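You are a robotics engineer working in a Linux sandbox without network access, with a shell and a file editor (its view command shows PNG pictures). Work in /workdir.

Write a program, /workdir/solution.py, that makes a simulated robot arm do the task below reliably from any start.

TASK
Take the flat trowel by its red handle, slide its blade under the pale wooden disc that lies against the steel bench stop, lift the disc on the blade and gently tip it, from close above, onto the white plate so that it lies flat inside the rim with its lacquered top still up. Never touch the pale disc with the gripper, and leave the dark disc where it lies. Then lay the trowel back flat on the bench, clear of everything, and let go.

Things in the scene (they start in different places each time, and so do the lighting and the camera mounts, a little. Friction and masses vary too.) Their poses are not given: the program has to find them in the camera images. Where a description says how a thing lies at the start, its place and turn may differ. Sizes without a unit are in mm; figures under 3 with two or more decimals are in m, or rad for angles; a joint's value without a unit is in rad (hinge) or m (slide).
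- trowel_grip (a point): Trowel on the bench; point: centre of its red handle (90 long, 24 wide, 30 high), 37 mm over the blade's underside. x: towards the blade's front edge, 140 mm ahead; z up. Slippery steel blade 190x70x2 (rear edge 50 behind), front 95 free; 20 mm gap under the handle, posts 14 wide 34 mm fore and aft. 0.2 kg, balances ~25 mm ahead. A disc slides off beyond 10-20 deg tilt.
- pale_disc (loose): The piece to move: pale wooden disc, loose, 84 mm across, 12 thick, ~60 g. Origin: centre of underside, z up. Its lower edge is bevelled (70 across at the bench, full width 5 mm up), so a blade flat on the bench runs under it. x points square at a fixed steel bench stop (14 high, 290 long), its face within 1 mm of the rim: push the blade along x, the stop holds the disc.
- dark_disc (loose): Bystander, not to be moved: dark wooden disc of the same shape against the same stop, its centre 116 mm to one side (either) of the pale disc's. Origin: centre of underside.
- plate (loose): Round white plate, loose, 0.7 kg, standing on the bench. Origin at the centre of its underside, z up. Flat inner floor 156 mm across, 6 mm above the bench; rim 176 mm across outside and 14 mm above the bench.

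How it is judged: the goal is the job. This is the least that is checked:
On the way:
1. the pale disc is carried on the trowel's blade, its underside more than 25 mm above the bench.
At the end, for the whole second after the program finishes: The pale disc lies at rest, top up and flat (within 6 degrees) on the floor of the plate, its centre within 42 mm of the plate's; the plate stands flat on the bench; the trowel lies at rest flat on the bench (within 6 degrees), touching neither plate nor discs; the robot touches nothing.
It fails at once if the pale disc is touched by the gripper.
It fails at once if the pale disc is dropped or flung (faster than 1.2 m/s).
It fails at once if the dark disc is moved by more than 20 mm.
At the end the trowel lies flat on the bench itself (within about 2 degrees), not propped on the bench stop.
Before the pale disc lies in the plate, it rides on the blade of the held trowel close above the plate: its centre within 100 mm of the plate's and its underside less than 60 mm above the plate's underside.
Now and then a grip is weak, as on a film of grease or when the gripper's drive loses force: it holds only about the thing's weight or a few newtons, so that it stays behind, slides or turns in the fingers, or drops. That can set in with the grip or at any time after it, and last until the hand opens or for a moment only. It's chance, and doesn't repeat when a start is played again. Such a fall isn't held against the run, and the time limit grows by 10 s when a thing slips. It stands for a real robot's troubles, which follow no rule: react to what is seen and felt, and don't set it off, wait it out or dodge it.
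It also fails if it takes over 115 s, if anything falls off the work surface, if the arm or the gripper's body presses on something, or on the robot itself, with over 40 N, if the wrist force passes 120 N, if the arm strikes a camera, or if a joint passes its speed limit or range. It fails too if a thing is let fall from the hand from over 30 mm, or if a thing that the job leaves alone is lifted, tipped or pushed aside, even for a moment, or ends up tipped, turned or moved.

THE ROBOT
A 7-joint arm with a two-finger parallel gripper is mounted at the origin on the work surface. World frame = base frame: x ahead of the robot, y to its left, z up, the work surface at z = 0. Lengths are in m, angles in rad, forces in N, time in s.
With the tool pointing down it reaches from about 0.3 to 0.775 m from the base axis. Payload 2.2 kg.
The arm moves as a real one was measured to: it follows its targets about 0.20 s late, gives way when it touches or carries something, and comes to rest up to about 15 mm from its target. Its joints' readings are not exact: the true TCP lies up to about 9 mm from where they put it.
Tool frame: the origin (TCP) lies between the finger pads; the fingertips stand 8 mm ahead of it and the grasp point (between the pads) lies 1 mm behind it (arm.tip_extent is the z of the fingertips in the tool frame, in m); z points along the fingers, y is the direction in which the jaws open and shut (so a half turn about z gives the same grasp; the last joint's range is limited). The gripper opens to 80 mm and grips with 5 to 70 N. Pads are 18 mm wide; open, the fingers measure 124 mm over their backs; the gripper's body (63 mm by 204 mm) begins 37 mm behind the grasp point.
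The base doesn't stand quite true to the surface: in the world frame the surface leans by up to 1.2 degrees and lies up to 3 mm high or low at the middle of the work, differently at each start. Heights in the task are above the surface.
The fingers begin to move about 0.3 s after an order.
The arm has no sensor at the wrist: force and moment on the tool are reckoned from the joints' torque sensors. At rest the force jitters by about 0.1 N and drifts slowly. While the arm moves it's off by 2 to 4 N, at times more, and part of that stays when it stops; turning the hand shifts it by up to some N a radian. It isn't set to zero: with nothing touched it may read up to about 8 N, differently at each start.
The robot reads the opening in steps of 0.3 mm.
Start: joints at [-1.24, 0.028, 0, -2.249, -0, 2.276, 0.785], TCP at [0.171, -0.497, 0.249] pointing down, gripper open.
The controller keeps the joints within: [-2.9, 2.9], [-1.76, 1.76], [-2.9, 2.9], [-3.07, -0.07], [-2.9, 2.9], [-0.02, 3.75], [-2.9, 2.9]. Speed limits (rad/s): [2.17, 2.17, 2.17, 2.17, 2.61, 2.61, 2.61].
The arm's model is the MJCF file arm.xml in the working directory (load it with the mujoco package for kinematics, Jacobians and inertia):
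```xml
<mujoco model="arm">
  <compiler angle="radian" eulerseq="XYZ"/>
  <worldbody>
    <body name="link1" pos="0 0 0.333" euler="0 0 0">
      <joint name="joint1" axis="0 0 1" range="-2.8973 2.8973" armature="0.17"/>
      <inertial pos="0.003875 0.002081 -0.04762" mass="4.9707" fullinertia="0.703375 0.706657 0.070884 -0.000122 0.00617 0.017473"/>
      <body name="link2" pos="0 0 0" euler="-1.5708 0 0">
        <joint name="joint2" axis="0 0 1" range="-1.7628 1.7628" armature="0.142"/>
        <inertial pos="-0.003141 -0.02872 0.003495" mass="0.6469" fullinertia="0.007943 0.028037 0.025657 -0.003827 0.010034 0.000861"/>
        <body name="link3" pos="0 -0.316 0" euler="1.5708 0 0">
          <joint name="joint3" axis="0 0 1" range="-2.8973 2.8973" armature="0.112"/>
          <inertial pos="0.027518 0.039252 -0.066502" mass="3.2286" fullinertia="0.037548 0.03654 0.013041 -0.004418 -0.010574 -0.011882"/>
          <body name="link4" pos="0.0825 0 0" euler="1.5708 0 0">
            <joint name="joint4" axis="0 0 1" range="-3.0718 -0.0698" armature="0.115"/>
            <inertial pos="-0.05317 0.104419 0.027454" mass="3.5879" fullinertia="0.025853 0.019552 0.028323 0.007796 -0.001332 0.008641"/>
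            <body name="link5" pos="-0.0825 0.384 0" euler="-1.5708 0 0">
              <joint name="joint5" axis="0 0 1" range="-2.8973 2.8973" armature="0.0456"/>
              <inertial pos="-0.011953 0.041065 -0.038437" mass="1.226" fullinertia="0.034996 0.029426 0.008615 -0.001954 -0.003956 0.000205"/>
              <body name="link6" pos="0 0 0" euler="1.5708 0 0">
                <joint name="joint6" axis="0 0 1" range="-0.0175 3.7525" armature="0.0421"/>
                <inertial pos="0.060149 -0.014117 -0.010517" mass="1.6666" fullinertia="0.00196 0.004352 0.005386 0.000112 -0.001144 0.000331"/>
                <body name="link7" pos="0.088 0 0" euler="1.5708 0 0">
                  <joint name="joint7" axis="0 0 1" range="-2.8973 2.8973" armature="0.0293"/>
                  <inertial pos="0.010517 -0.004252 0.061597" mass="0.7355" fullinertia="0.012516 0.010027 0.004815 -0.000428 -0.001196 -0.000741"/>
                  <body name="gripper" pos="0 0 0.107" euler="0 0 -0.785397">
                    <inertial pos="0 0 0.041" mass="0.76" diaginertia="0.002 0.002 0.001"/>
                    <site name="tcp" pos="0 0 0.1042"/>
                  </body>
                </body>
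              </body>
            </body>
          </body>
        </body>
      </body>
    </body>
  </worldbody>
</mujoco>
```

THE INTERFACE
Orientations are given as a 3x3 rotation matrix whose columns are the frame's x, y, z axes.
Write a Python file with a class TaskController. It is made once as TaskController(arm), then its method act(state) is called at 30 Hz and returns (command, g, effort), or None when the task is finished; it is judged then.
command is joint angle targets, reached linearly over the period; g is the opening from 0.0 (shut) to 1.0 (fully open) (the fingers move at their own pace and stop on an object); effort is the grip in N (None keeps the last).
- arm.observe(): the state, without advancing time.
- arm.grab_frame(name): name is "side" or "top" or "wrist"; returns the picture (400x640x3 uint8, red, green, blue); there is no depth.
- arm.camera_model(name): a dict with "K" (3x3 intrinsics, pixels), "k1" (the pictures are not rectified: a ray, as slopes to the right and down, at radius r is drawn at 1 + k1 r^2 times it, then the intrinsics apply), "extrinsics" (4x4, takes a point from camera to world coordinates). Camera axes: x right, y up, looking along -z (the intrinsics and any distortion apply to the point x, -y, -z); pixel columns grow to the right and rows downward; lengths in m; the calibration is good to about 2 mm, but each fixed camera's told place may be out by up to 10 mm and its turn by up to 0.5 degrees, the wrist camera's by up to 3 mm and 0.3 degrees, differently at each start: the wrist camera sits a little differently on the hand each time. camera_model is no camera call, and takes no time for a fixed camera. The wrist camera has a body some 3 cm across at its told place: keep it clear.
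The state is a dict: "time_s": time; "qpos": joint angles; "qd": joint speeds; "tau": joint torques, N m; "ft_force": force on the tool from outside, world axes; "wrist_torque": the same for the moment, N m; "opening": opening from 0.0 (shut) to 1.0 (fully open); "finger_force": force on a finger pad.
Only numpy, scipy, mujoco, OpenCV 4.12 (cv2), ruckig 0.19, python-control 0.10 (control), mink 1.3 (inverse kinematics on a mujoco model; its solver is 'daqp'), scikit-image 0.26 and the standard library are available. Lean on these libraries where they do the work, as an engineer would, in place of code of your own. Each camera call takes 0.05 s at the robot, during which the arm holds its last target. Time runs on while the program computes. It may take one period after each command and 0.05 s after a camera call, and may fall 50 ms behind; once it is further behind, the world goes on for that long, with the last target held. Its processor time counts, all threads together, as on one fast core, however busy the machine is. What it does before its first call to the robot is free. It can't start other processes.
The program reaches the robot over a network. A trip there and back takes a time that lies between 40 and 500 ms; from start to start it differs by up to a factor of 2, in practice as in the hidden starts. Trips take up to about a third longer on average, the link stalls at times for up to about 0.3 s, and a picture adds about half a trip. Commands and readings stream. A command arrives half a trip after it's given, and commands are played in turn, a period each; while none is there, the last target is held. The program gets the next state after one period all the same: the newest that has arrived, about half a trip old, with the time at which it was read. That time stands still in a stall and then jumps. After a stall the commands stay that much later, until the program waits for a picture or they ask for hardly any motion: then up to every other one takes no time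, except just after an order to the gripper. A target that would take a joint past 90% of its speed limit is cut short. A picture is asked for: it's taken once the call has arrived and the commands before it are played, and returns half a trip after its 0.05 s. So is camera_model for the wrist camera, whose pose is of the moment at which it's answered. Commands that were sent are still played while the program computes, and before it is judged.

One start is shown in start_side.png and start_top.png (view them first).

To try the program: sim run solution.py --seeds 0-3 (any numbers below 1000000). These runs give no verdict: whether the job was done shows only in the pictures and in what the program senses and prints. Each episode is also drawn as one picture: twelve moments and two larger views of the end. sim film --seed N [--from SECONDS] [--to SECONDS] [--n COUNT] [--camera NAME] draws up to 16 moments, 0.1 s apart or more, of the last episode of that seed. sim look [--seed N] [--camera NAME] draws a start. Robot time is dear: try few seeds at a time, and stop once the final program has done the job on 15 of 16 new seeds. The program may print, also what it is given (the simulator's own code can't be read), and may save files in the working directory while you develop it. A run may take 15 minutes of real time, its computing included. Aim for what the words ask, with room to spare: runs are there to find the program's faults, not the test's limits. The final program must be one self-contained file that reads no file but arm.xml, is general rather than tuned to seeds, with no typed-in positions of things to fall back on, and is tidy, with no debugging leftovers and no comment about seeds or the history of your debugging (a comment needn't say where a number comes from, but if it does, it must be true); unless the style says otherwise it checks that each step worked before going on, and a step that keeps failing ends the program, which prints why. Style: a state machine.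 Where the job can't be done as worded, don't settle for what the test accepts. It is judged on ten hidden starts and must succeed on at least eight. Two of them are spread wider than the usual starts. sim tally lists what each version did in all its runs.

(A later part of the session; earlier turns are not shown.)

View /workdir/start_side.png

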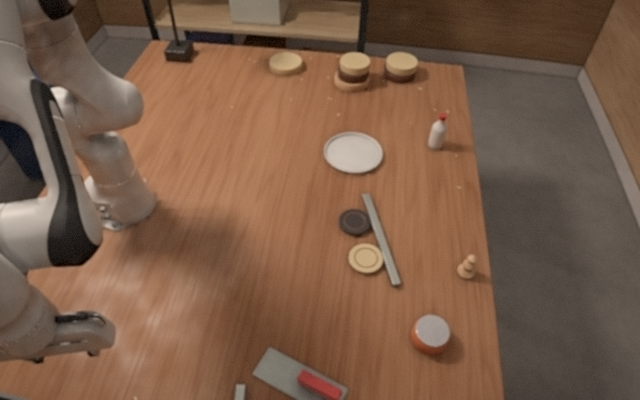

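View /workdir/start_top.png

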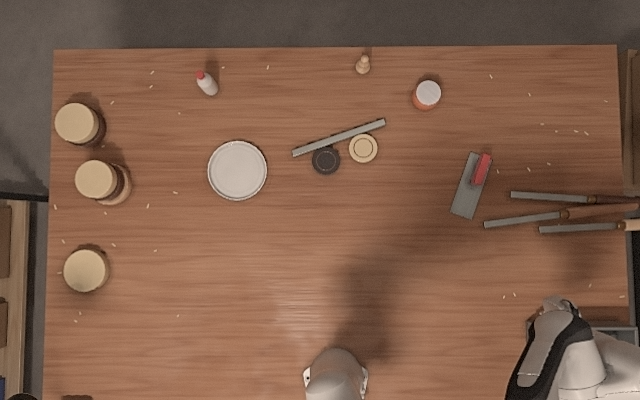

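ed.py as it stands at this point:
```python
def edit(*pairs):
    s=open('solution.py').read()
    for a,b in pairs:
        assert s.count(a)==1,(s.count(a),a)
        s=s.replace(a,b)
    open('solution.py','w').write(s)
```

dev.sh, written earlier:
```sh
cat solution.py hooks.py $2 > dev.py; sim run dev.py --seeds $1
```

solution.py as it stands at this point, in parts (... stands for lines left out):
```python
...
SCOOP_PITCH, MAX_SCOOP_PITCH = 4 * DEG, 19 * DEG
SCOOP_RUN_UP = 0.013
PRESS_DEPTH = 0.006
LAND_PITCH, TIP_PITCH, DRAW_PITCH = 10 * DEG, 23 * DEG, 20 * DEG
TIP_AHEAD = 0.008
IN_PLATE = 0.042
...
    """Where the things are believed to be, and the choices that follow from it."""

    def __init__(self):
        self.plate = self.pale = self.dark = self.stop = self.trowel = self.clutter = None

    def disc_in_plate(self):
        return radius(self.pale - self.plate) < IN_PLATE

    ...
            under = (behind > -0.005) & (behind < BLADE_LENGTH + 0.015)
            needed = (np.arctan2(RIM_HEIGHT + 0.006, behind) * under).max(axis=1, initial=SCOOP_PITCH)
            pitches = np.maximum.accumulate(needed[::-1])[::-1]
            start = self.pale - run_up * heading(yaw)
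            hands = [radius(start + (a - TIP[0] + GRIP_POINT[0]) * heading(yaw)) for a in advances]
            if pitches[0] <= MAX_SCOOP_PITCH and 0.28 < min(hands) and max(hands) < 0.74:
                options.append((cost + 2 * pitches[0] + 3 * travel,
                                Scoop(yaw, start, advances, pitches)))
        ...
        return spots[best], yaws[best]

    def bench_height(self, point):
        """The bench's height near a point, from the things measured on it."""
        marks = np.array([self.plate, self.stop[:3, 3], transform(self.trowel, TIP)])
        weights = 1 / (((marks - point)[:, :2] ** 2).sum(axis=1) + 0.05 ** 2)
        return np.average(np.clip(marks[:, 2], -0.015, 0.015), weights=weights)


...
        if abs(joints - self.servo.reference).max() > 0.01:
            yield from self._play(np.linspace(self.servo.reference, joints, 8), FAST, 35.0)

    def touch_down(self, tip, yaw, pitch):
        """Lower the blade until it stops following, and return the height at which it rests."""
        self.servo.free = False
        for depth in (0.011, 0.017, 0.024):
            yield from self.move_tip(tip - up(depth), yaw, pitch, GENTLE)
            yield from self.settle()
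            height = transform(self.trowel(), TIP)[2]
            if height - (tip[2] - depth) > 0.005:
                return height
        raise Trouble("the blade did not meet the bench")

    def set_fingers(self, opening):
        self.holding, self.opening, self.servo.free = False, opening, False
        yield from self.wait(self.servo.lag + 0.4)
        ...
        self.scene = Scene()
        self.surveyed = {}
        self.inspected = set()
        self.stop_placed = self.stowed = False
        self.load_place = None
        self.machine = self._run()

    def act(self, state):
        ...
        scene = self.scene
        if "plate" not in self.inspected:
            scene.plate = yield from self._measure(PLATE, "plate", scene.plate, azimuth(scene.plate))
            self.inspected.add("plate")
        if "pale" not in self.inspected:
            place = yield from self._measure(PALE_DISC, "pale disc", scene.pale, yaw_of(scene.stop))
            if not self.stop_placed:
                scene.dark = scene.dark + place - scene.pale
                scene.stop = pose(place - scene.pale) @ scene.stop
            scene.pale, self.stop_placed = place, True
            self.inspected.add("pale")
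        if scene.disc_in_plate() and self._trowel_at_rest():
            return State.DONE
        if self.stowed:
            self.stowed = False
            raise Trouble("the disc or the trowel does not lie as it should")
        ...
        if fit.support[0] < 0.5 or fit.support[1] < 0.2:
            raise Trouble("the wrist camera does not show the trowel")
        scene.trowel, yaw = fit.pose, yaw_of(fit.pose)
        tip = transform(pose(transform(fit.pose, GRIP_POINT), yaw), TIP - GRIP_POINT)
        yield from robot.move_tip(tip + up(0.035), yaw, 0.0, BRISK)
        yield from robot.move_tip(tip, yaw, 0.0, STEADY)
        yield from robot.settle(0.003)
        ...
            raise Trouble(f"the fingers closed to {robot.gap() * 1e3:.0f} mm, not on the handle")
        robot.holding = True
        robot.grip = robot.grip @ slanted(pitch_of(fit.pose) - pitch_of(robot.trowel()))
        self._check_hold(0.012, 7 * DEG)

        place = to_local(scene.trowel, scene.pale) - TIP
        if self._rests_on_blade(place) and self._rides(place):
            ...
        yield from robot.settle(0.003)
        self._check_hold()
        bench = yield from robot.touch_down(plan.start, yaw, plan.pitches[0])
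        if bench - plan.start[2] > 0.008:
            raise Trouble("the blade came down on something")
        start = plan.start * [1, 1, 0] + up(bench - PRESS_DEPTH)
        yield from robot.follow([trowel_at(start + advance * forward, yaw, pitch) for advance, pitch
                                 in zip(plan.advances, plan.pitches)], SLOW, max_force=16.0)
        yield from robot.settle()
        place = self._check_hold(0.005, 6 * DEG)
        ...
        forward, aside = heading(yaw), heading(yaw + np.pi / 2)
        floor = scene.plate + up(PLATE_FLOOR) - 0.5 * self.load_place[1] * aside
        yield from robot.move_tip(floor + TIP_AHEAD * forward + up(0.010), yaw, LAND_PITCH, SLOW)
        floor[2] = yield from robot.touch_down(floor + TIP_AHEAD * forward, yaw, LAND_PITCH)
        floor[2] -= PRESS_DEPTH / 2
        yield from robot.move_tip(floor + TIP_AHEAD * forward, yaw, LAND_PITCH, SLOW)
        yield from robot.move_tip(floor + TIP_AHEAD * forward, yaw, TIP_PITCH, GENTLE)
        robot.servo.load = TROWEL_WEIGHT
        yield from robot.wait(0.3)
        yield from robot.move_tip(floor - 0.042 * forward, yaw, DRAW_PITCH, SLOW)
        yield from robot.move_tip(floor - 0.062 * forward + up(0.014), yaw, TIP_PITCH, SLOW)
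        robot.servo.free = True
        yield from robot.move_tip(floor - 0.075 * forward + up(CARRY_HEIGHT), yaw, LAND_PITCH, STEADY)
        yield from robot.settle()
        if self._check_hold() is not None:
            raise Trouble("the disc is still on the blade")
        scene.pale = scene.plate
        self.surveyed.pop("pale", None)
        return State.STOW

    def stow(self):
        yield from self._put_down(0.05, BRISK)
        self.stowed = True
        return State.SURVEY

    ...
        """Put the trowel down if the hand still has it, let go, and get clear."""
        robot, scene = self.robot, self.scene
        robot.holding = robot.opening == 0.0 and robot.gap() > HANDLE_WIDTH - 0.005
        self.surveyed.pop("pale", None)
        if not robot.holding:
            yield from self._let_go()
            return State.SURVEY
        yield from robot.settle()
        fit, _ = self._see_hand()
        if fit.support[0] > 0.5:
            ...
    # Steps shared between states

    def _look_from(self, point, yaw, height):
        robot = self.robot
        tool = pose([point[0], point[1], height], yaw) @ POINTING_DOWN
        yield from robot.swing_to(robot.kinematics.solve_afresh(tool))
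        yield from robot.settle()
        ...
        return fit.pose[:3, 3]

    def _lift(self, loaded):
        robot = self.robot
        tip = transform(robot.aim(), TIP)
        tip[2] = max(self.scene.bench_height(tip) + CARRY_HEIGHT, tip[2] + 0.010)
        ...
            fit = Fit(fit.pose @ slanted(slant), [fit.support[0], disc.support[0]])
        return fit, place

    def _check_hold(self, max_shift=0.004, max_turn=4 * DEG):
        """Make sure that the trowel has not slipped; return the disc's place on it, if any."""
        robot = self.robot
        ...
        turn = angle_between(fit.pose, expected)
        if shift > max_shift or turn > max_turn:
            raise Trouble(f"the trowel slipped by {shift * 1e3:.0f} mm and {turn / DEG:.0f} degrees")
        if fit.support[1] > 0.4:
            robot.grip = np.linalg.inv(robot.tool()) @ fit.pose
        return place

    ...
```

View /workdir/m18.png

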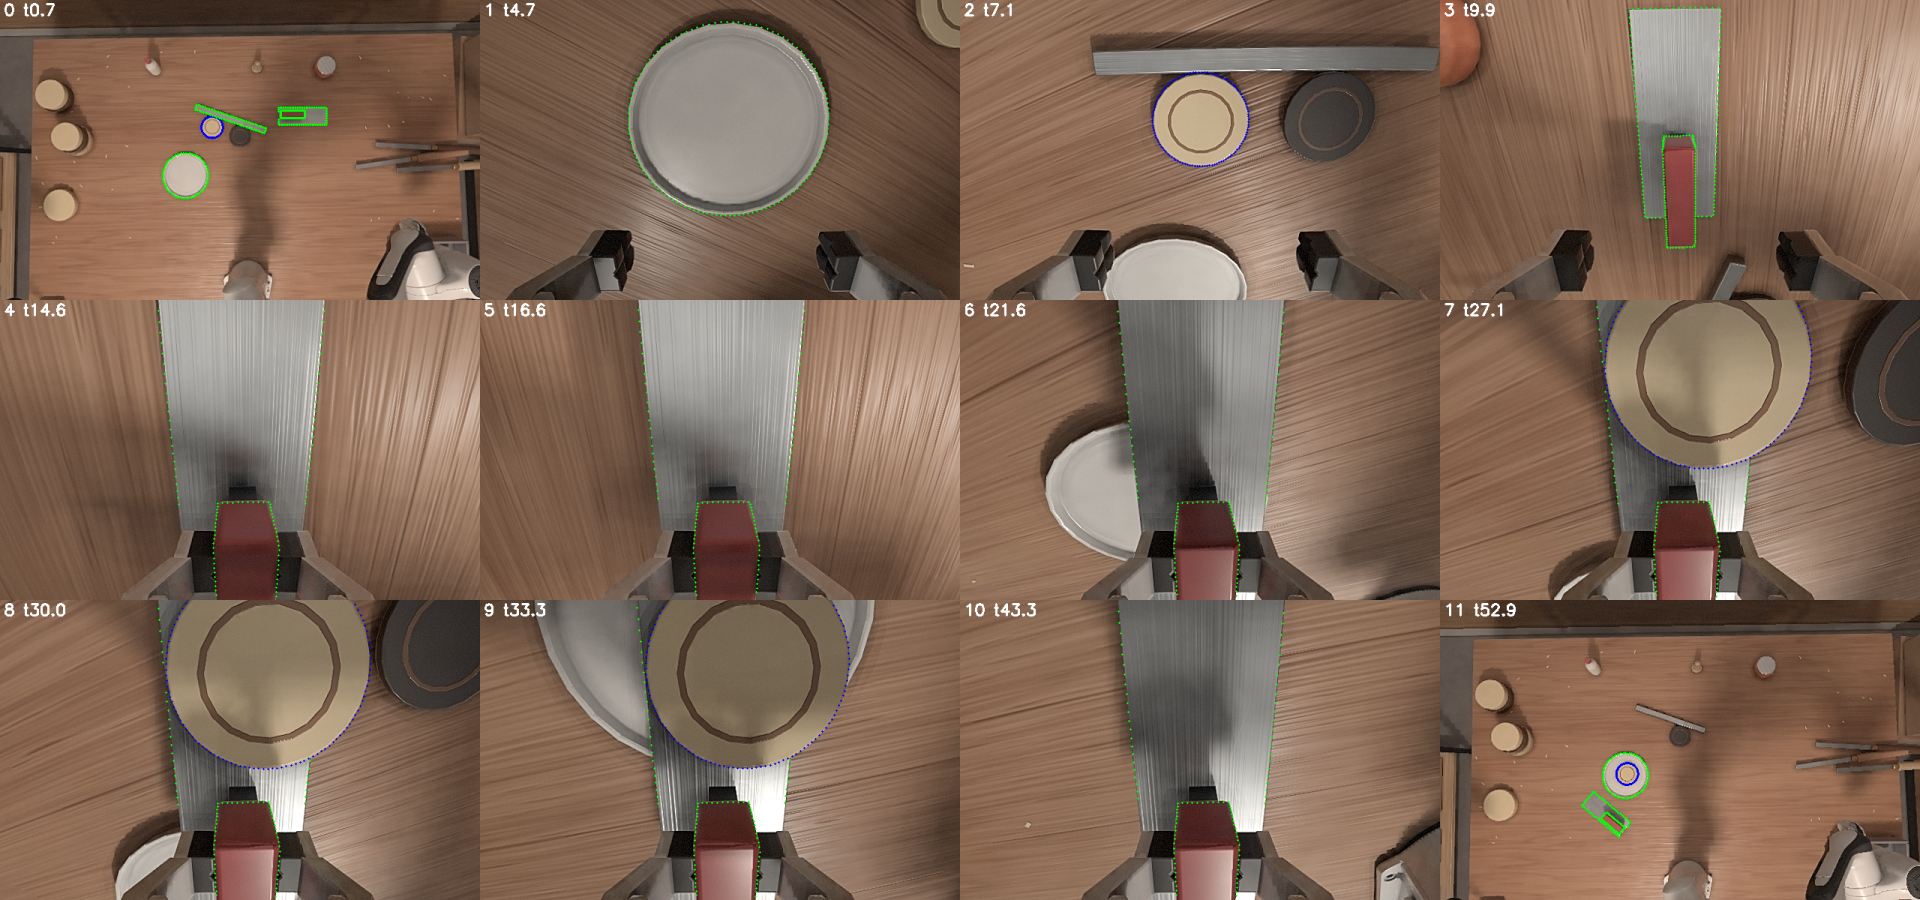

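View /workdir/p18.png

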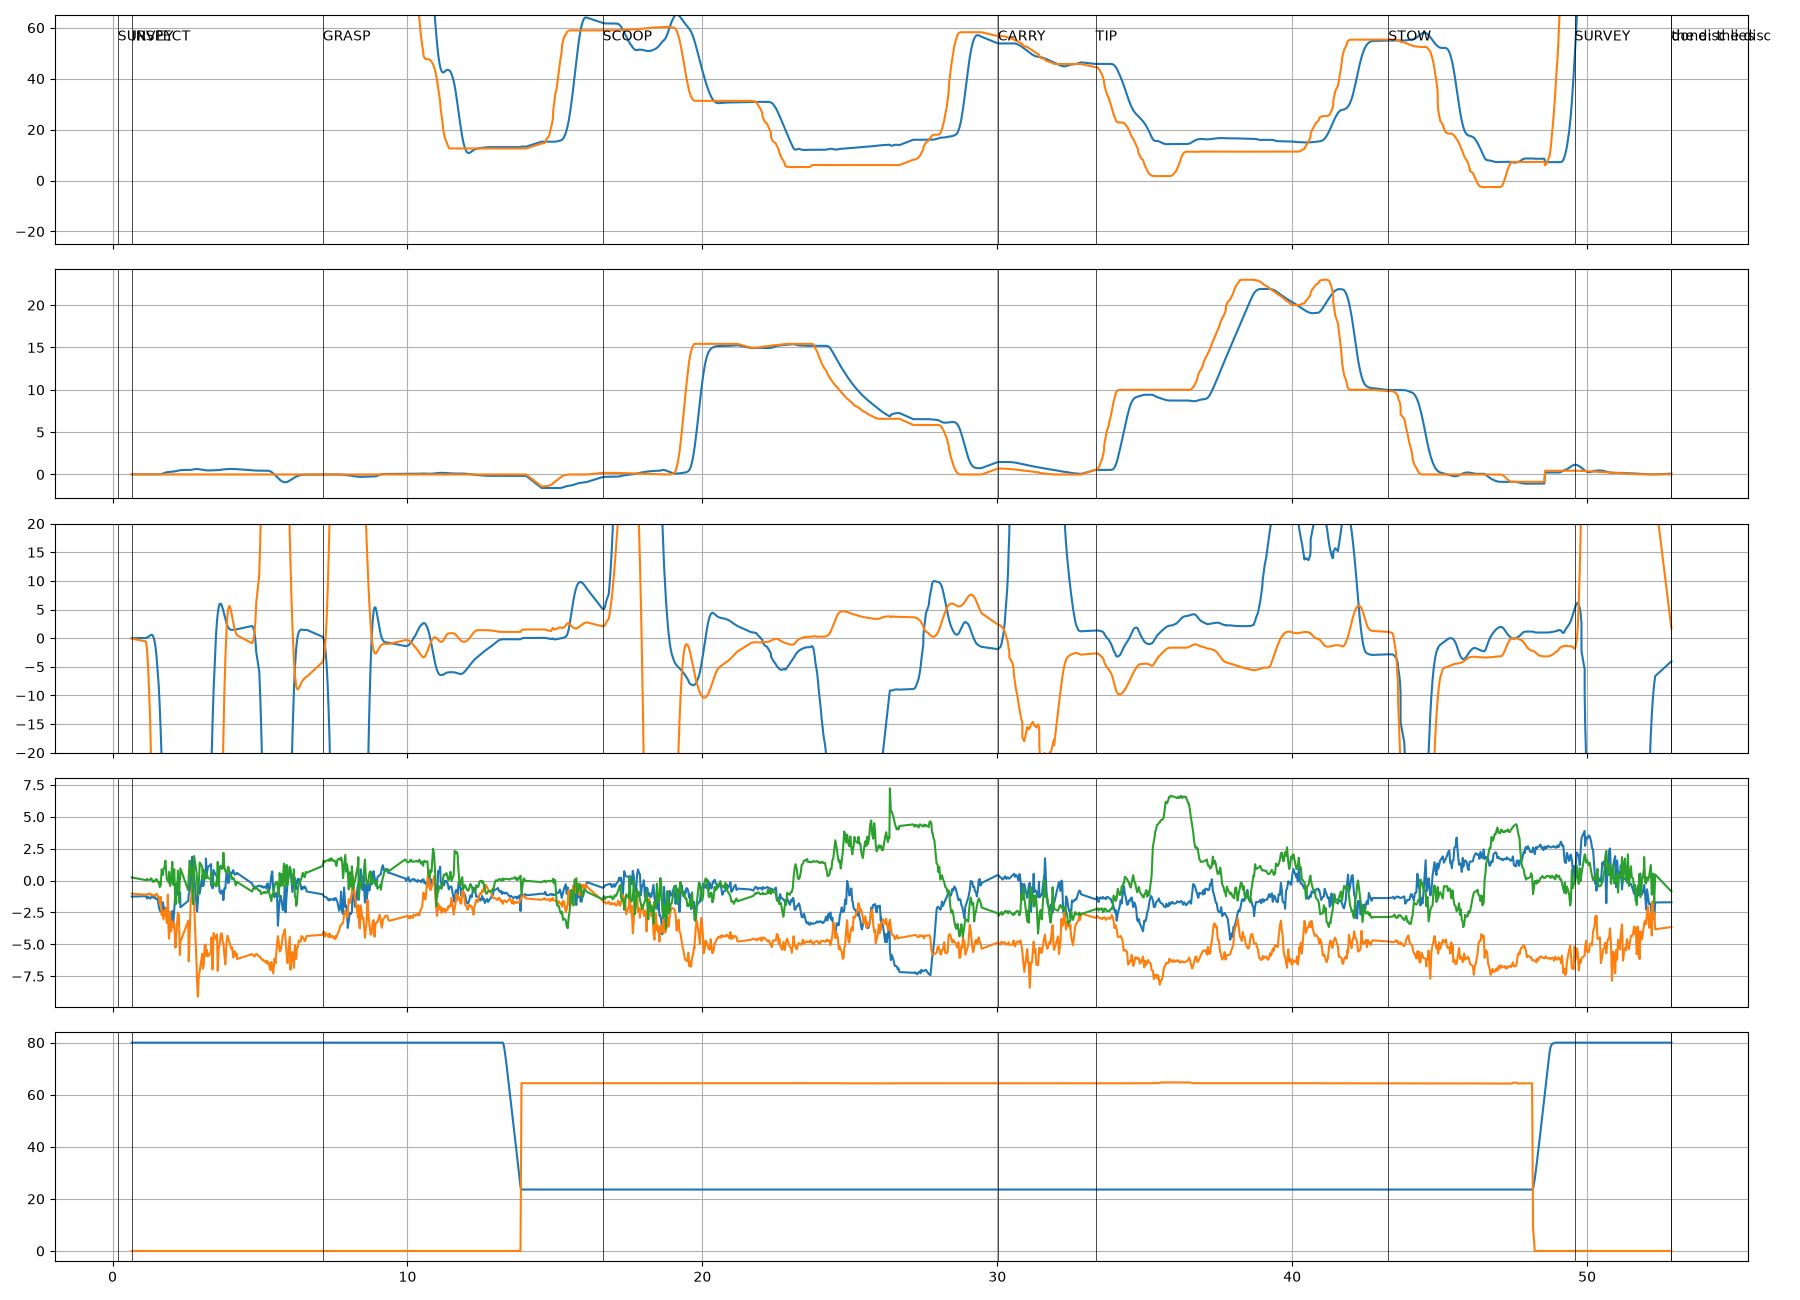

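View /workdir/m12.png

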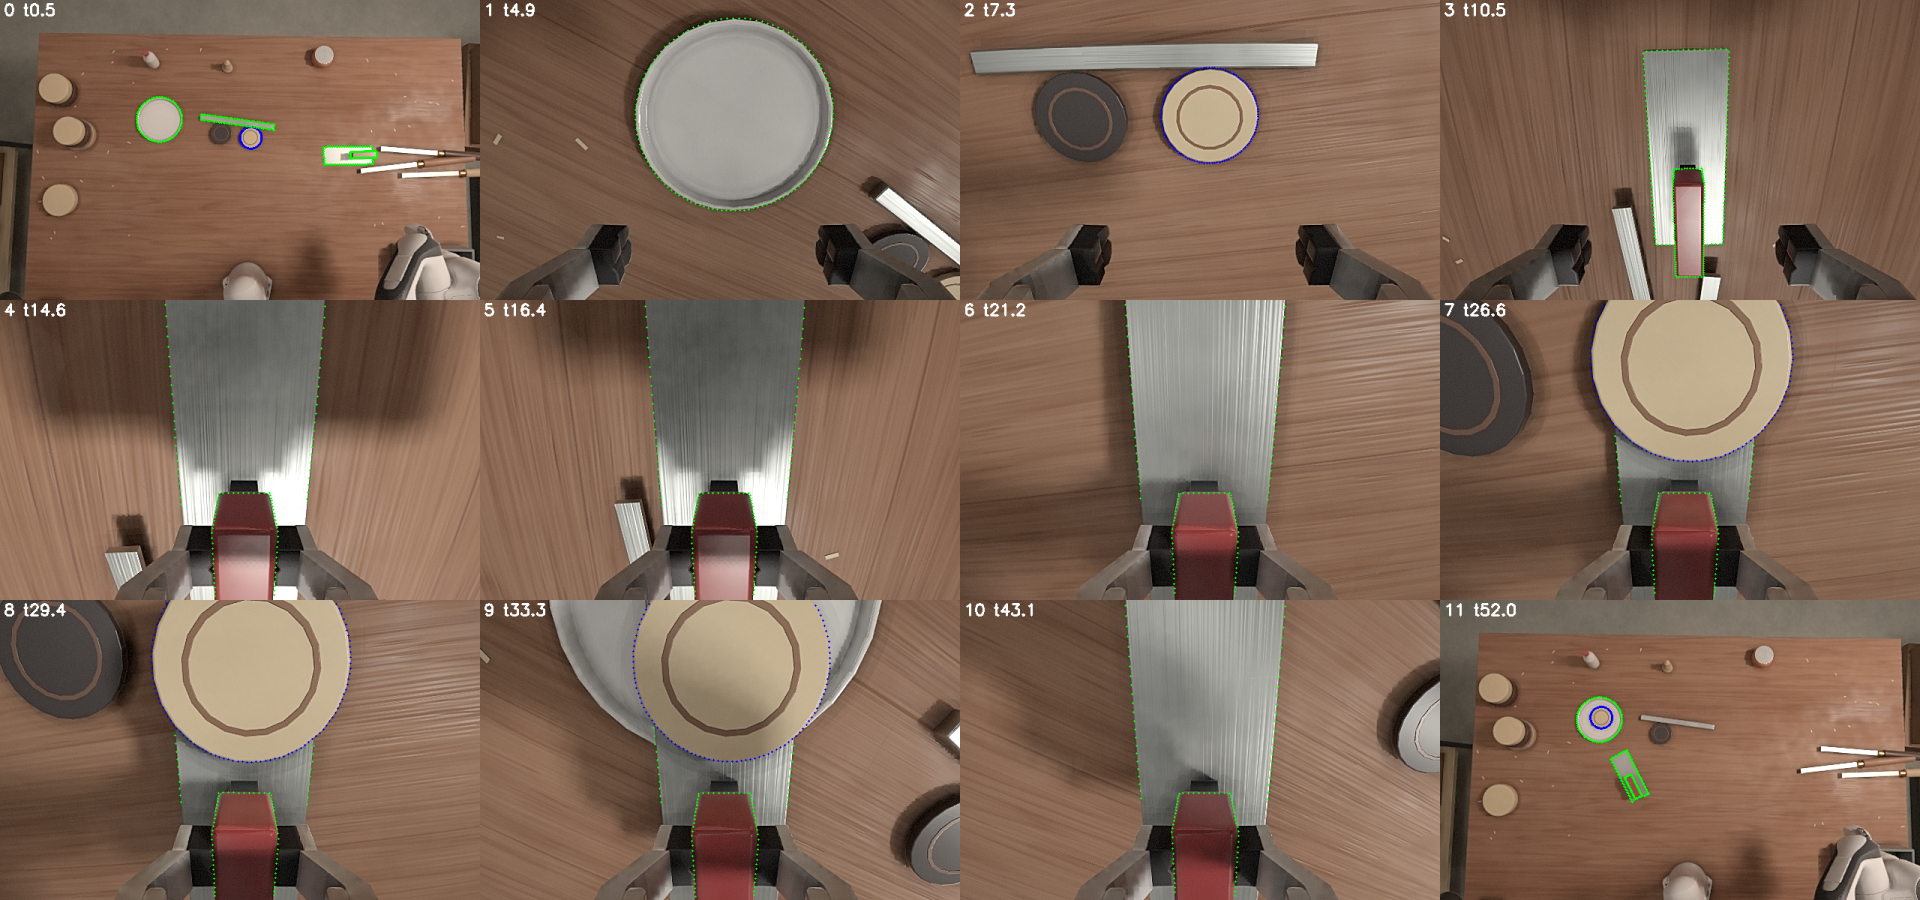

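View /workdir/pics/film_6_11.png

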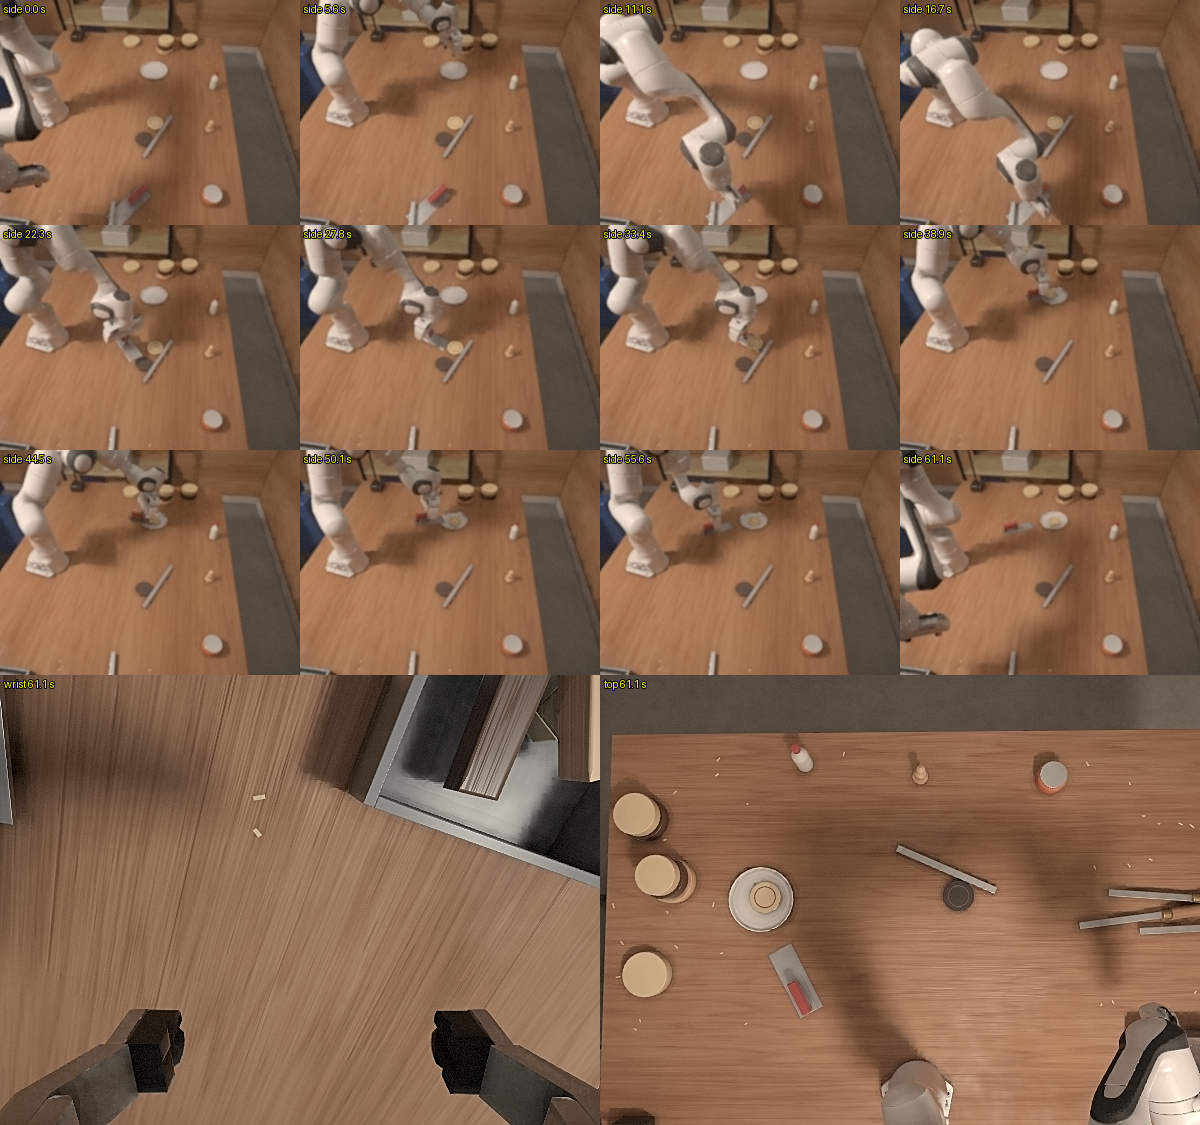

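```bash
cd /workdir; python - <<'E'
from ed import edit
s=open('solution.py').read()
a=s.index('    def touch_down(self'); b=s.index('    def set_fingers')
edit((s[a:b],'''    def touch_down(self, tip, yaw, pitch):
        """Lower the blade until it stops following; return the height of its edge, or None."""
        self.servo.free = False
        for depth in (0.011, 0.018):
            yield from self.move_tip(tip - up(depth), yaw, pitch, GENTLE)
            yield from self.settle()
            height = transform(self.trowel(), TIP)[2]
            if height - (tip[2] - depth) > 0.005:
                return height
        return None

'''),
('''        if bench - plan.start[2] > 0.008:
            raise Trouble("the blade came down on something")
        start = plan.start * [1, 1, 0] + up(bench - PRESS_DEPTH)
        yield from robot.follow([trowel_at(start + advance * forward, yaw, pitch) for advance, pitch
''','''        if bench is None or bench - plan.start[2] > 0.008:
            raise Trouble("the blade did not come to rest on the bench")
        start = plan.start * [1, 1, 0] + up(bench - PRESS_DEPTH)
        course = forward - up(0.01)  # a little downhill, in case the bench leans away
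        yield from robot.follow([trowel_at(start + advance * course, yaw, pitch) for advance, pitch
'''),
('''        floor[2] = yield from robot.touch_down(floor + TIP_AHEAD * forward, yaw, LAND_PITCH)
        floor[2] -= PRESS_DEPTH / 2
''','''        height = yield from robot.touch_down(floor + TIP_AHEAD * forward, yaw, LAND_PITCH)
        if height is None:
            raise Trouble("the blade did not come to rest on the plate")
        floor[2], steeper = height - PRESS_DEPTH / 2, 4 * DEG * self.sticky_tips
'''),
('''yaw, TIP_PITCH, GENTLE)''','''yaw, TIP_PITCH + steeper, GENTLE)'''),
('''forward, yaw, DRAW_PITCH, SLOW)
        yield from robot.move_tip(floor - 0.062''','''forward, yaw, DRAW_PITCH + steeper, SLOW)
        yield from robot.move_tip(floor - 0.062'''),
('''        if self._check_hold() is not None:
            raise Trouble("the disc is still on the blade")
''','''        if self._check_hold() is not None:
            self.sticky_tips += 1
            if self.sticky_tips >= MAX_FAILURES:
                raise Trouble("the disc does not slide off the blade")
            return State.CARRY
'''),
('''yaw, LAND_PITCH, STEADY)''','''yaw, 5 * DEG, STEADY)'''),
('10 * DEG, 23 * DEG, 20 * DEG','10 * DEG, 24 * DEG, 20 * DEG'),
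('''        self.load_place = None
''','''        self.load_place, self.sticky_tips = None, 0
'''),
('''        if fit.support[1] > 0.4:
''','''        if fit.support[1] > 0.4 and (place is None or turn > 2 * DEG or shift > 0.003):
'''),
('''        self.surveyed.pop("pale", None)
        if not robot.holding:
            yield from self._let_go()
            return State.SURVEY
        yield from robot.settle()
''','''        self.surveyed.pop("pale", None)
        yield from robot.settle()
        if not robot.holding:
            yield from self._let_go()
            return State.SURVEY
'''),
('''        robot = self.robot
        above = np.clip''','''        """Set the trowel flat on the bench and let go; in a weak grip it gives way unfelt."""
        robot = self.robot
        above = np.clip'''),
('''        marks = np.array([self.plate, self.stop[:3, 3], transform(self.trowel, TIP)])
''','''        marks = np.array(list(self.marks.values()))
'''),
('np.average(np.clip(marks[:, 2], -0.015, 0.015), weights=weights)','np.average(marks[:, 2], weights=weights)'),
('from the things measured on it."""','from the things that lay on it at the start."""'),
('''self.trowel = self.clutter = None
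''','''self.trowel = self.clutter = None
        self.marks = {}
'''),
('''            self.inspected.add("plate")
''','''            scene.marks.setdefault("plate", scene.plate)
            self.inspected.add("plate")
'''),
('''            if not self.stop_placed:
''','''            if "pale" not in scene.marks:
                scene.marks["pale"] = place
'''),
('scene.pale, self.stop_placed = place, True','scene.pale = place'),
('self.stop_placed = self.stowed = False','self.stowed = False'),
('''        tip = transform(pose(transform(fit.pose, GRIP_POINT), yaw), TIP - GRIP_POINT)
''','''        scene.marks.setdefault("trowel", transform(fit.pose, up(TIP[2])))
        tip = transform(pose(transform(fit.pose, GRIP_POINT), yaw), TIP - GRIP_POINT)
'''),
('''            start = self.pale - run_up * heading(yaw)
''','''            start = self.pale - run_up * heading(yaw)
            start[2] = self.bench_height(start)
'''),
('''        self._check_hold(0.012, 7 * DEG)
''','''        self._check_hold(0.012, 7 * DEG, renew=True)
'''),
('max_turn=4 * DEG):','max_turn=4 * DEG, renew=False):'),
('(place is None or turn','(renew or place is None or turn'),
)
E
cat > inj.py <<'E'


# ---- fault injection (test only)
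_B2=TaskController
CARRY_HEIGHT=0.044
class TaskController(_B2):
    cur=None; n=0; done=False; k=0
    def _say(s,t):
        if t in State.__members__: s.cur=t; s.n=0
        super()._say(t)
    def act(s,st):
        if s.done and s.k>=0 and MODE=='weak' and st['finger_force']>1: st=dict(st,finger_force=65.)
        c=super().act(st)
        if c is None: return c
        s.n+=1; q,g,e=c
        if not s.done and s.cur==WHEN and s.n>=AFTER: s.done=True; print('INJECT',MODE,st['time_s'])
        if s.done and s.k>=0:
            s.k+=1
            if g==1.: s.k=-1
            elif MODE=='weak': e=5.
            elif MODE=='drop' and s.k<12: g=.34
        return q,g,e
E
mk(){ (cat inj.py; echo "$1") > inj1.py; }
mk "MODE,WHEN,AFTER='weak','SCOOP',100"; sh dev.sh 2 inj1.py; python show.py; cp m.png ma.png; cp p.png pa.png
mk "MODE,WHEN,AFTER='drop','CARRY',25; CARRY_HEIGHT=0.03"; sh dev.sh 5 inj1.py; python show.py
```

```text
seed 2: ran (91.0 s, 1.65 s of it while the program computed)
  peaks (forces smoothed over 0.04 s; joint_speed as a share of its limit): {'wrist_N': 10.03, 'joint_speed': 0.59}
  printed:
       0.3 s  SURVEY
       0.9 s  INSPECT
       7.9 s  GRASP
      18.1 s  SCOOP
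    INJECT weak 21.4333
      27.3 s  SCOOP failed: the blade did not come to rest on the bench
      27.3 s  RECOVER
      35.0 s  SURVEY
      37.8 s  INSPECT
      41.8 s  GRASP
      51.9 s  SCOOP
      63.9 s  CARRY
      67.9 s  TIP
      78.9 s  STOW
      85.7 s  SURVEY
      89.1 s  the disc lies 5 mm from the plate's centre
      89.1 s  done: the disc lies in the plate and the trowel on the bench
    d/run_9226207629.pkl lag 0.67
seed 2 drawn, picture: /workdir/pics/film_7_2.png
1 run
1 t5.1 grey [461.6 201.    5.5] [-0. -0.  0.] [1.0]
2 t7.9 disc [679.2  11.2  12.8] [ 0. -0.  0.] [0.98]
3 t10.7 trowel [ 570.8 -364.4   37.5] [19.1 -1.1 -1. ] [0.97, 1.0]
4 t15.6 trowel in hand [-4.  -1.1 -1.8] [-0.7 -1.8 -0. ] [0.82, 1.0]
5 t18.1 trowel in hand [-3.7 -1.1 -1.1] [-0.9 -1.4  0.1] [0.84, 1.0]
6 t23.7 trowel in hand [-3.4 -1.1 -0.6] [-0.6 -1.2  0. ] [0.93, 1.0]
7 t28.7 trowel in hand [-2.9 -1.2 -3.6] [-0.6 -6.7 -0. ] [0.89, 1.0]
9 t41.8 disc [679.8   9.1  13.3] [-0. -0.  0.] [1.0]
10 t44.5 trowel [484.3  16.3  40. ] [-1.7 -2.1  0. ] [0.98, 1.0]
11 t49.4 trowel in hand [-3.7 -0.9 -1.3] [-0.  -1.9 -0.3] [0.8, 1.0]
12 t51.9 trowel in hand [-3.7 -1.  -1.3] [ 0.1 -2.  -0.3] [0.85, 1.0]
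13 t54.5 trowel in hand [-3.5 -1.  -1. ] [ 0.2 -1.9 -0.4] [0.95, 1.0]
14 t60.6 disc in hand [ 96.8  -0.3 -31.5] [ 0.3 -2.1 -0.4] [0.99]
14 t60.6 trowel in hand [-2.7 -1.   0.4] [ 0.3 -1.  -0.4] [0.91, 1.0]
15 t63.9 disc in hand [ 96.3  -0.3 -32.4] [ 0.2 -2.2 -0.4] [1.0]
15 t63.9 trowel in hand [-2.8 -1.   0.3] [ 0.3 -0.7 -0.4] [0.91, 1.0]
16 t67.9 disc in hand [ 96.   -0.4 -33.4] [ 0.2 -1.8 -0.4] [1.0]
16 t67.9 trowel in hand [-3.5 -1.2 -1.2] [ 0.1 -2.4 -0.1] [0.82, 0.94]
17 t78.9 trowel in hand [-3.4 -1.  -0.8] [ 0.1 -1.6 -0.3] [0.8, 1.0]
seed 5: ran (74.12 s, 1.46 s of it while the program computed)
  peaks (forces smoothed over 0.04 s; joint_speed as a share of its limit): {'wrist_N': 7.26, 'joint_speed': 0.53}
  printed:
       0.4 s  SURVEY
       0.9 s  INSPECT
       7.0 s  GRASP
      16.3 s  SCOOP
      28.7 s  CARRY
    INJECT drop 29.5917
      30.6 s  CARRY failed: the grip has lost its force
      30.6 s  RECOVER
      30.8 s  RECOVER failed: the handle has left the fingers
      30.8 s  RECOVER
      34.1 s  SURVEY
      36.5 s  INSPECT
      40.3 s  GRASP
      48.9 s  CARRY
      53.3 s  TIP
      64.0 s  STOW
      70.1 s  SURVEY
      72.2 s  the disc lies 0 mm from the plate's centre
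      72.2 s  done: the disc lies in the plate and the trowel on the bench
    d/run_9226248626.pkl lag 0.61
seed 5 drawn, picture: /workdir/pics/film_8_5.png
1 run
1 t3.9 grey [ 488.2 -414.7   -3.2] [-0. -0. -0.] [0.95]
2 t7.0 disc [601.1 119.1   9.7] [ 0. -0. -0.] [1.0]
3 t9.6 trowel [588.1 310.7  45.4] [-2.  -1.7  0.8] [0.95, 1.0]
4 t14.1 trowel in hand [-4.8 -1.4 -0.3] [ 0.4 -0.9 -0.1] [0.87, 1.0]
5 t16.3 trowel in hand [-5.1 -1.3 -1.1] [ 0.3 -1.3 -0.2] [0.81, 1.0]
6 t19.6 trowel in hand [-4.7 -1.4 -0.2] [ 0.5 -1.  -0.2] [0.87, 1.0]
7 t25.6 disc in hand [ 95.3   1.1 -32.6] [ 0.3 -1.1 -0.2] [1.0]
7 t25.6 trowel in hand [-4.5 -1.3  0.2] [ 0.6 -0.8 -0.3] [0.94, 1.0]
8 t28.7 disc in hand [ 94.8   1.1 -33.3] [ 0.3 -0.9 -0.2] [1.0]
8 t28.7 trowel in hand [-4.6 -1.2  0.5] [ 0.5  0.2 -0.4] [0.94, 1.0]
10 t40.3 disc [556.    9.3  17.2] [-0. -0. -0.] [0.99]
11 t42.4 trowel [458.1  26.   42.9] [-9.2 -5.8  0.6] [0.98, 0.91]
12 t46.8 disc in hand [ 95.9  -0.7 -28.2] [-0.2 -5.7 -0. ] [1.0]
12 t46.8 trowel in hand [-4.7 -1.3 -2.4] [ 0.2 -4.5 -0.2] [0.89, 1.0]
13 t48.9 disc in hand [ 95.9  -0.7 -28.7] [-0.2 -5.5 -0.3] [1.0]
13 t48.9 trowel in hand [-4.5 -1.3 -1.5] [ 0.4 -3.5 -0.1] [0.92, 1.0]
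14 t53.3 disc in hand [ 95.2  -0.7 -29.4] [ 0.3 -5.6 -0.2] [1.0]
14 t53.3 trowel in hand [-4.5 -1.4 -2.5] [ 0.5 -5.2 -0.3] [0.94, 0.88]
15 t64.0 trowel in hand [-4.9 -1.5 -3.1] [ 0.5 -5.3 -0.1] [0.91, 1.0]
```

View /workdir/m.png

View /workdir/pa.png

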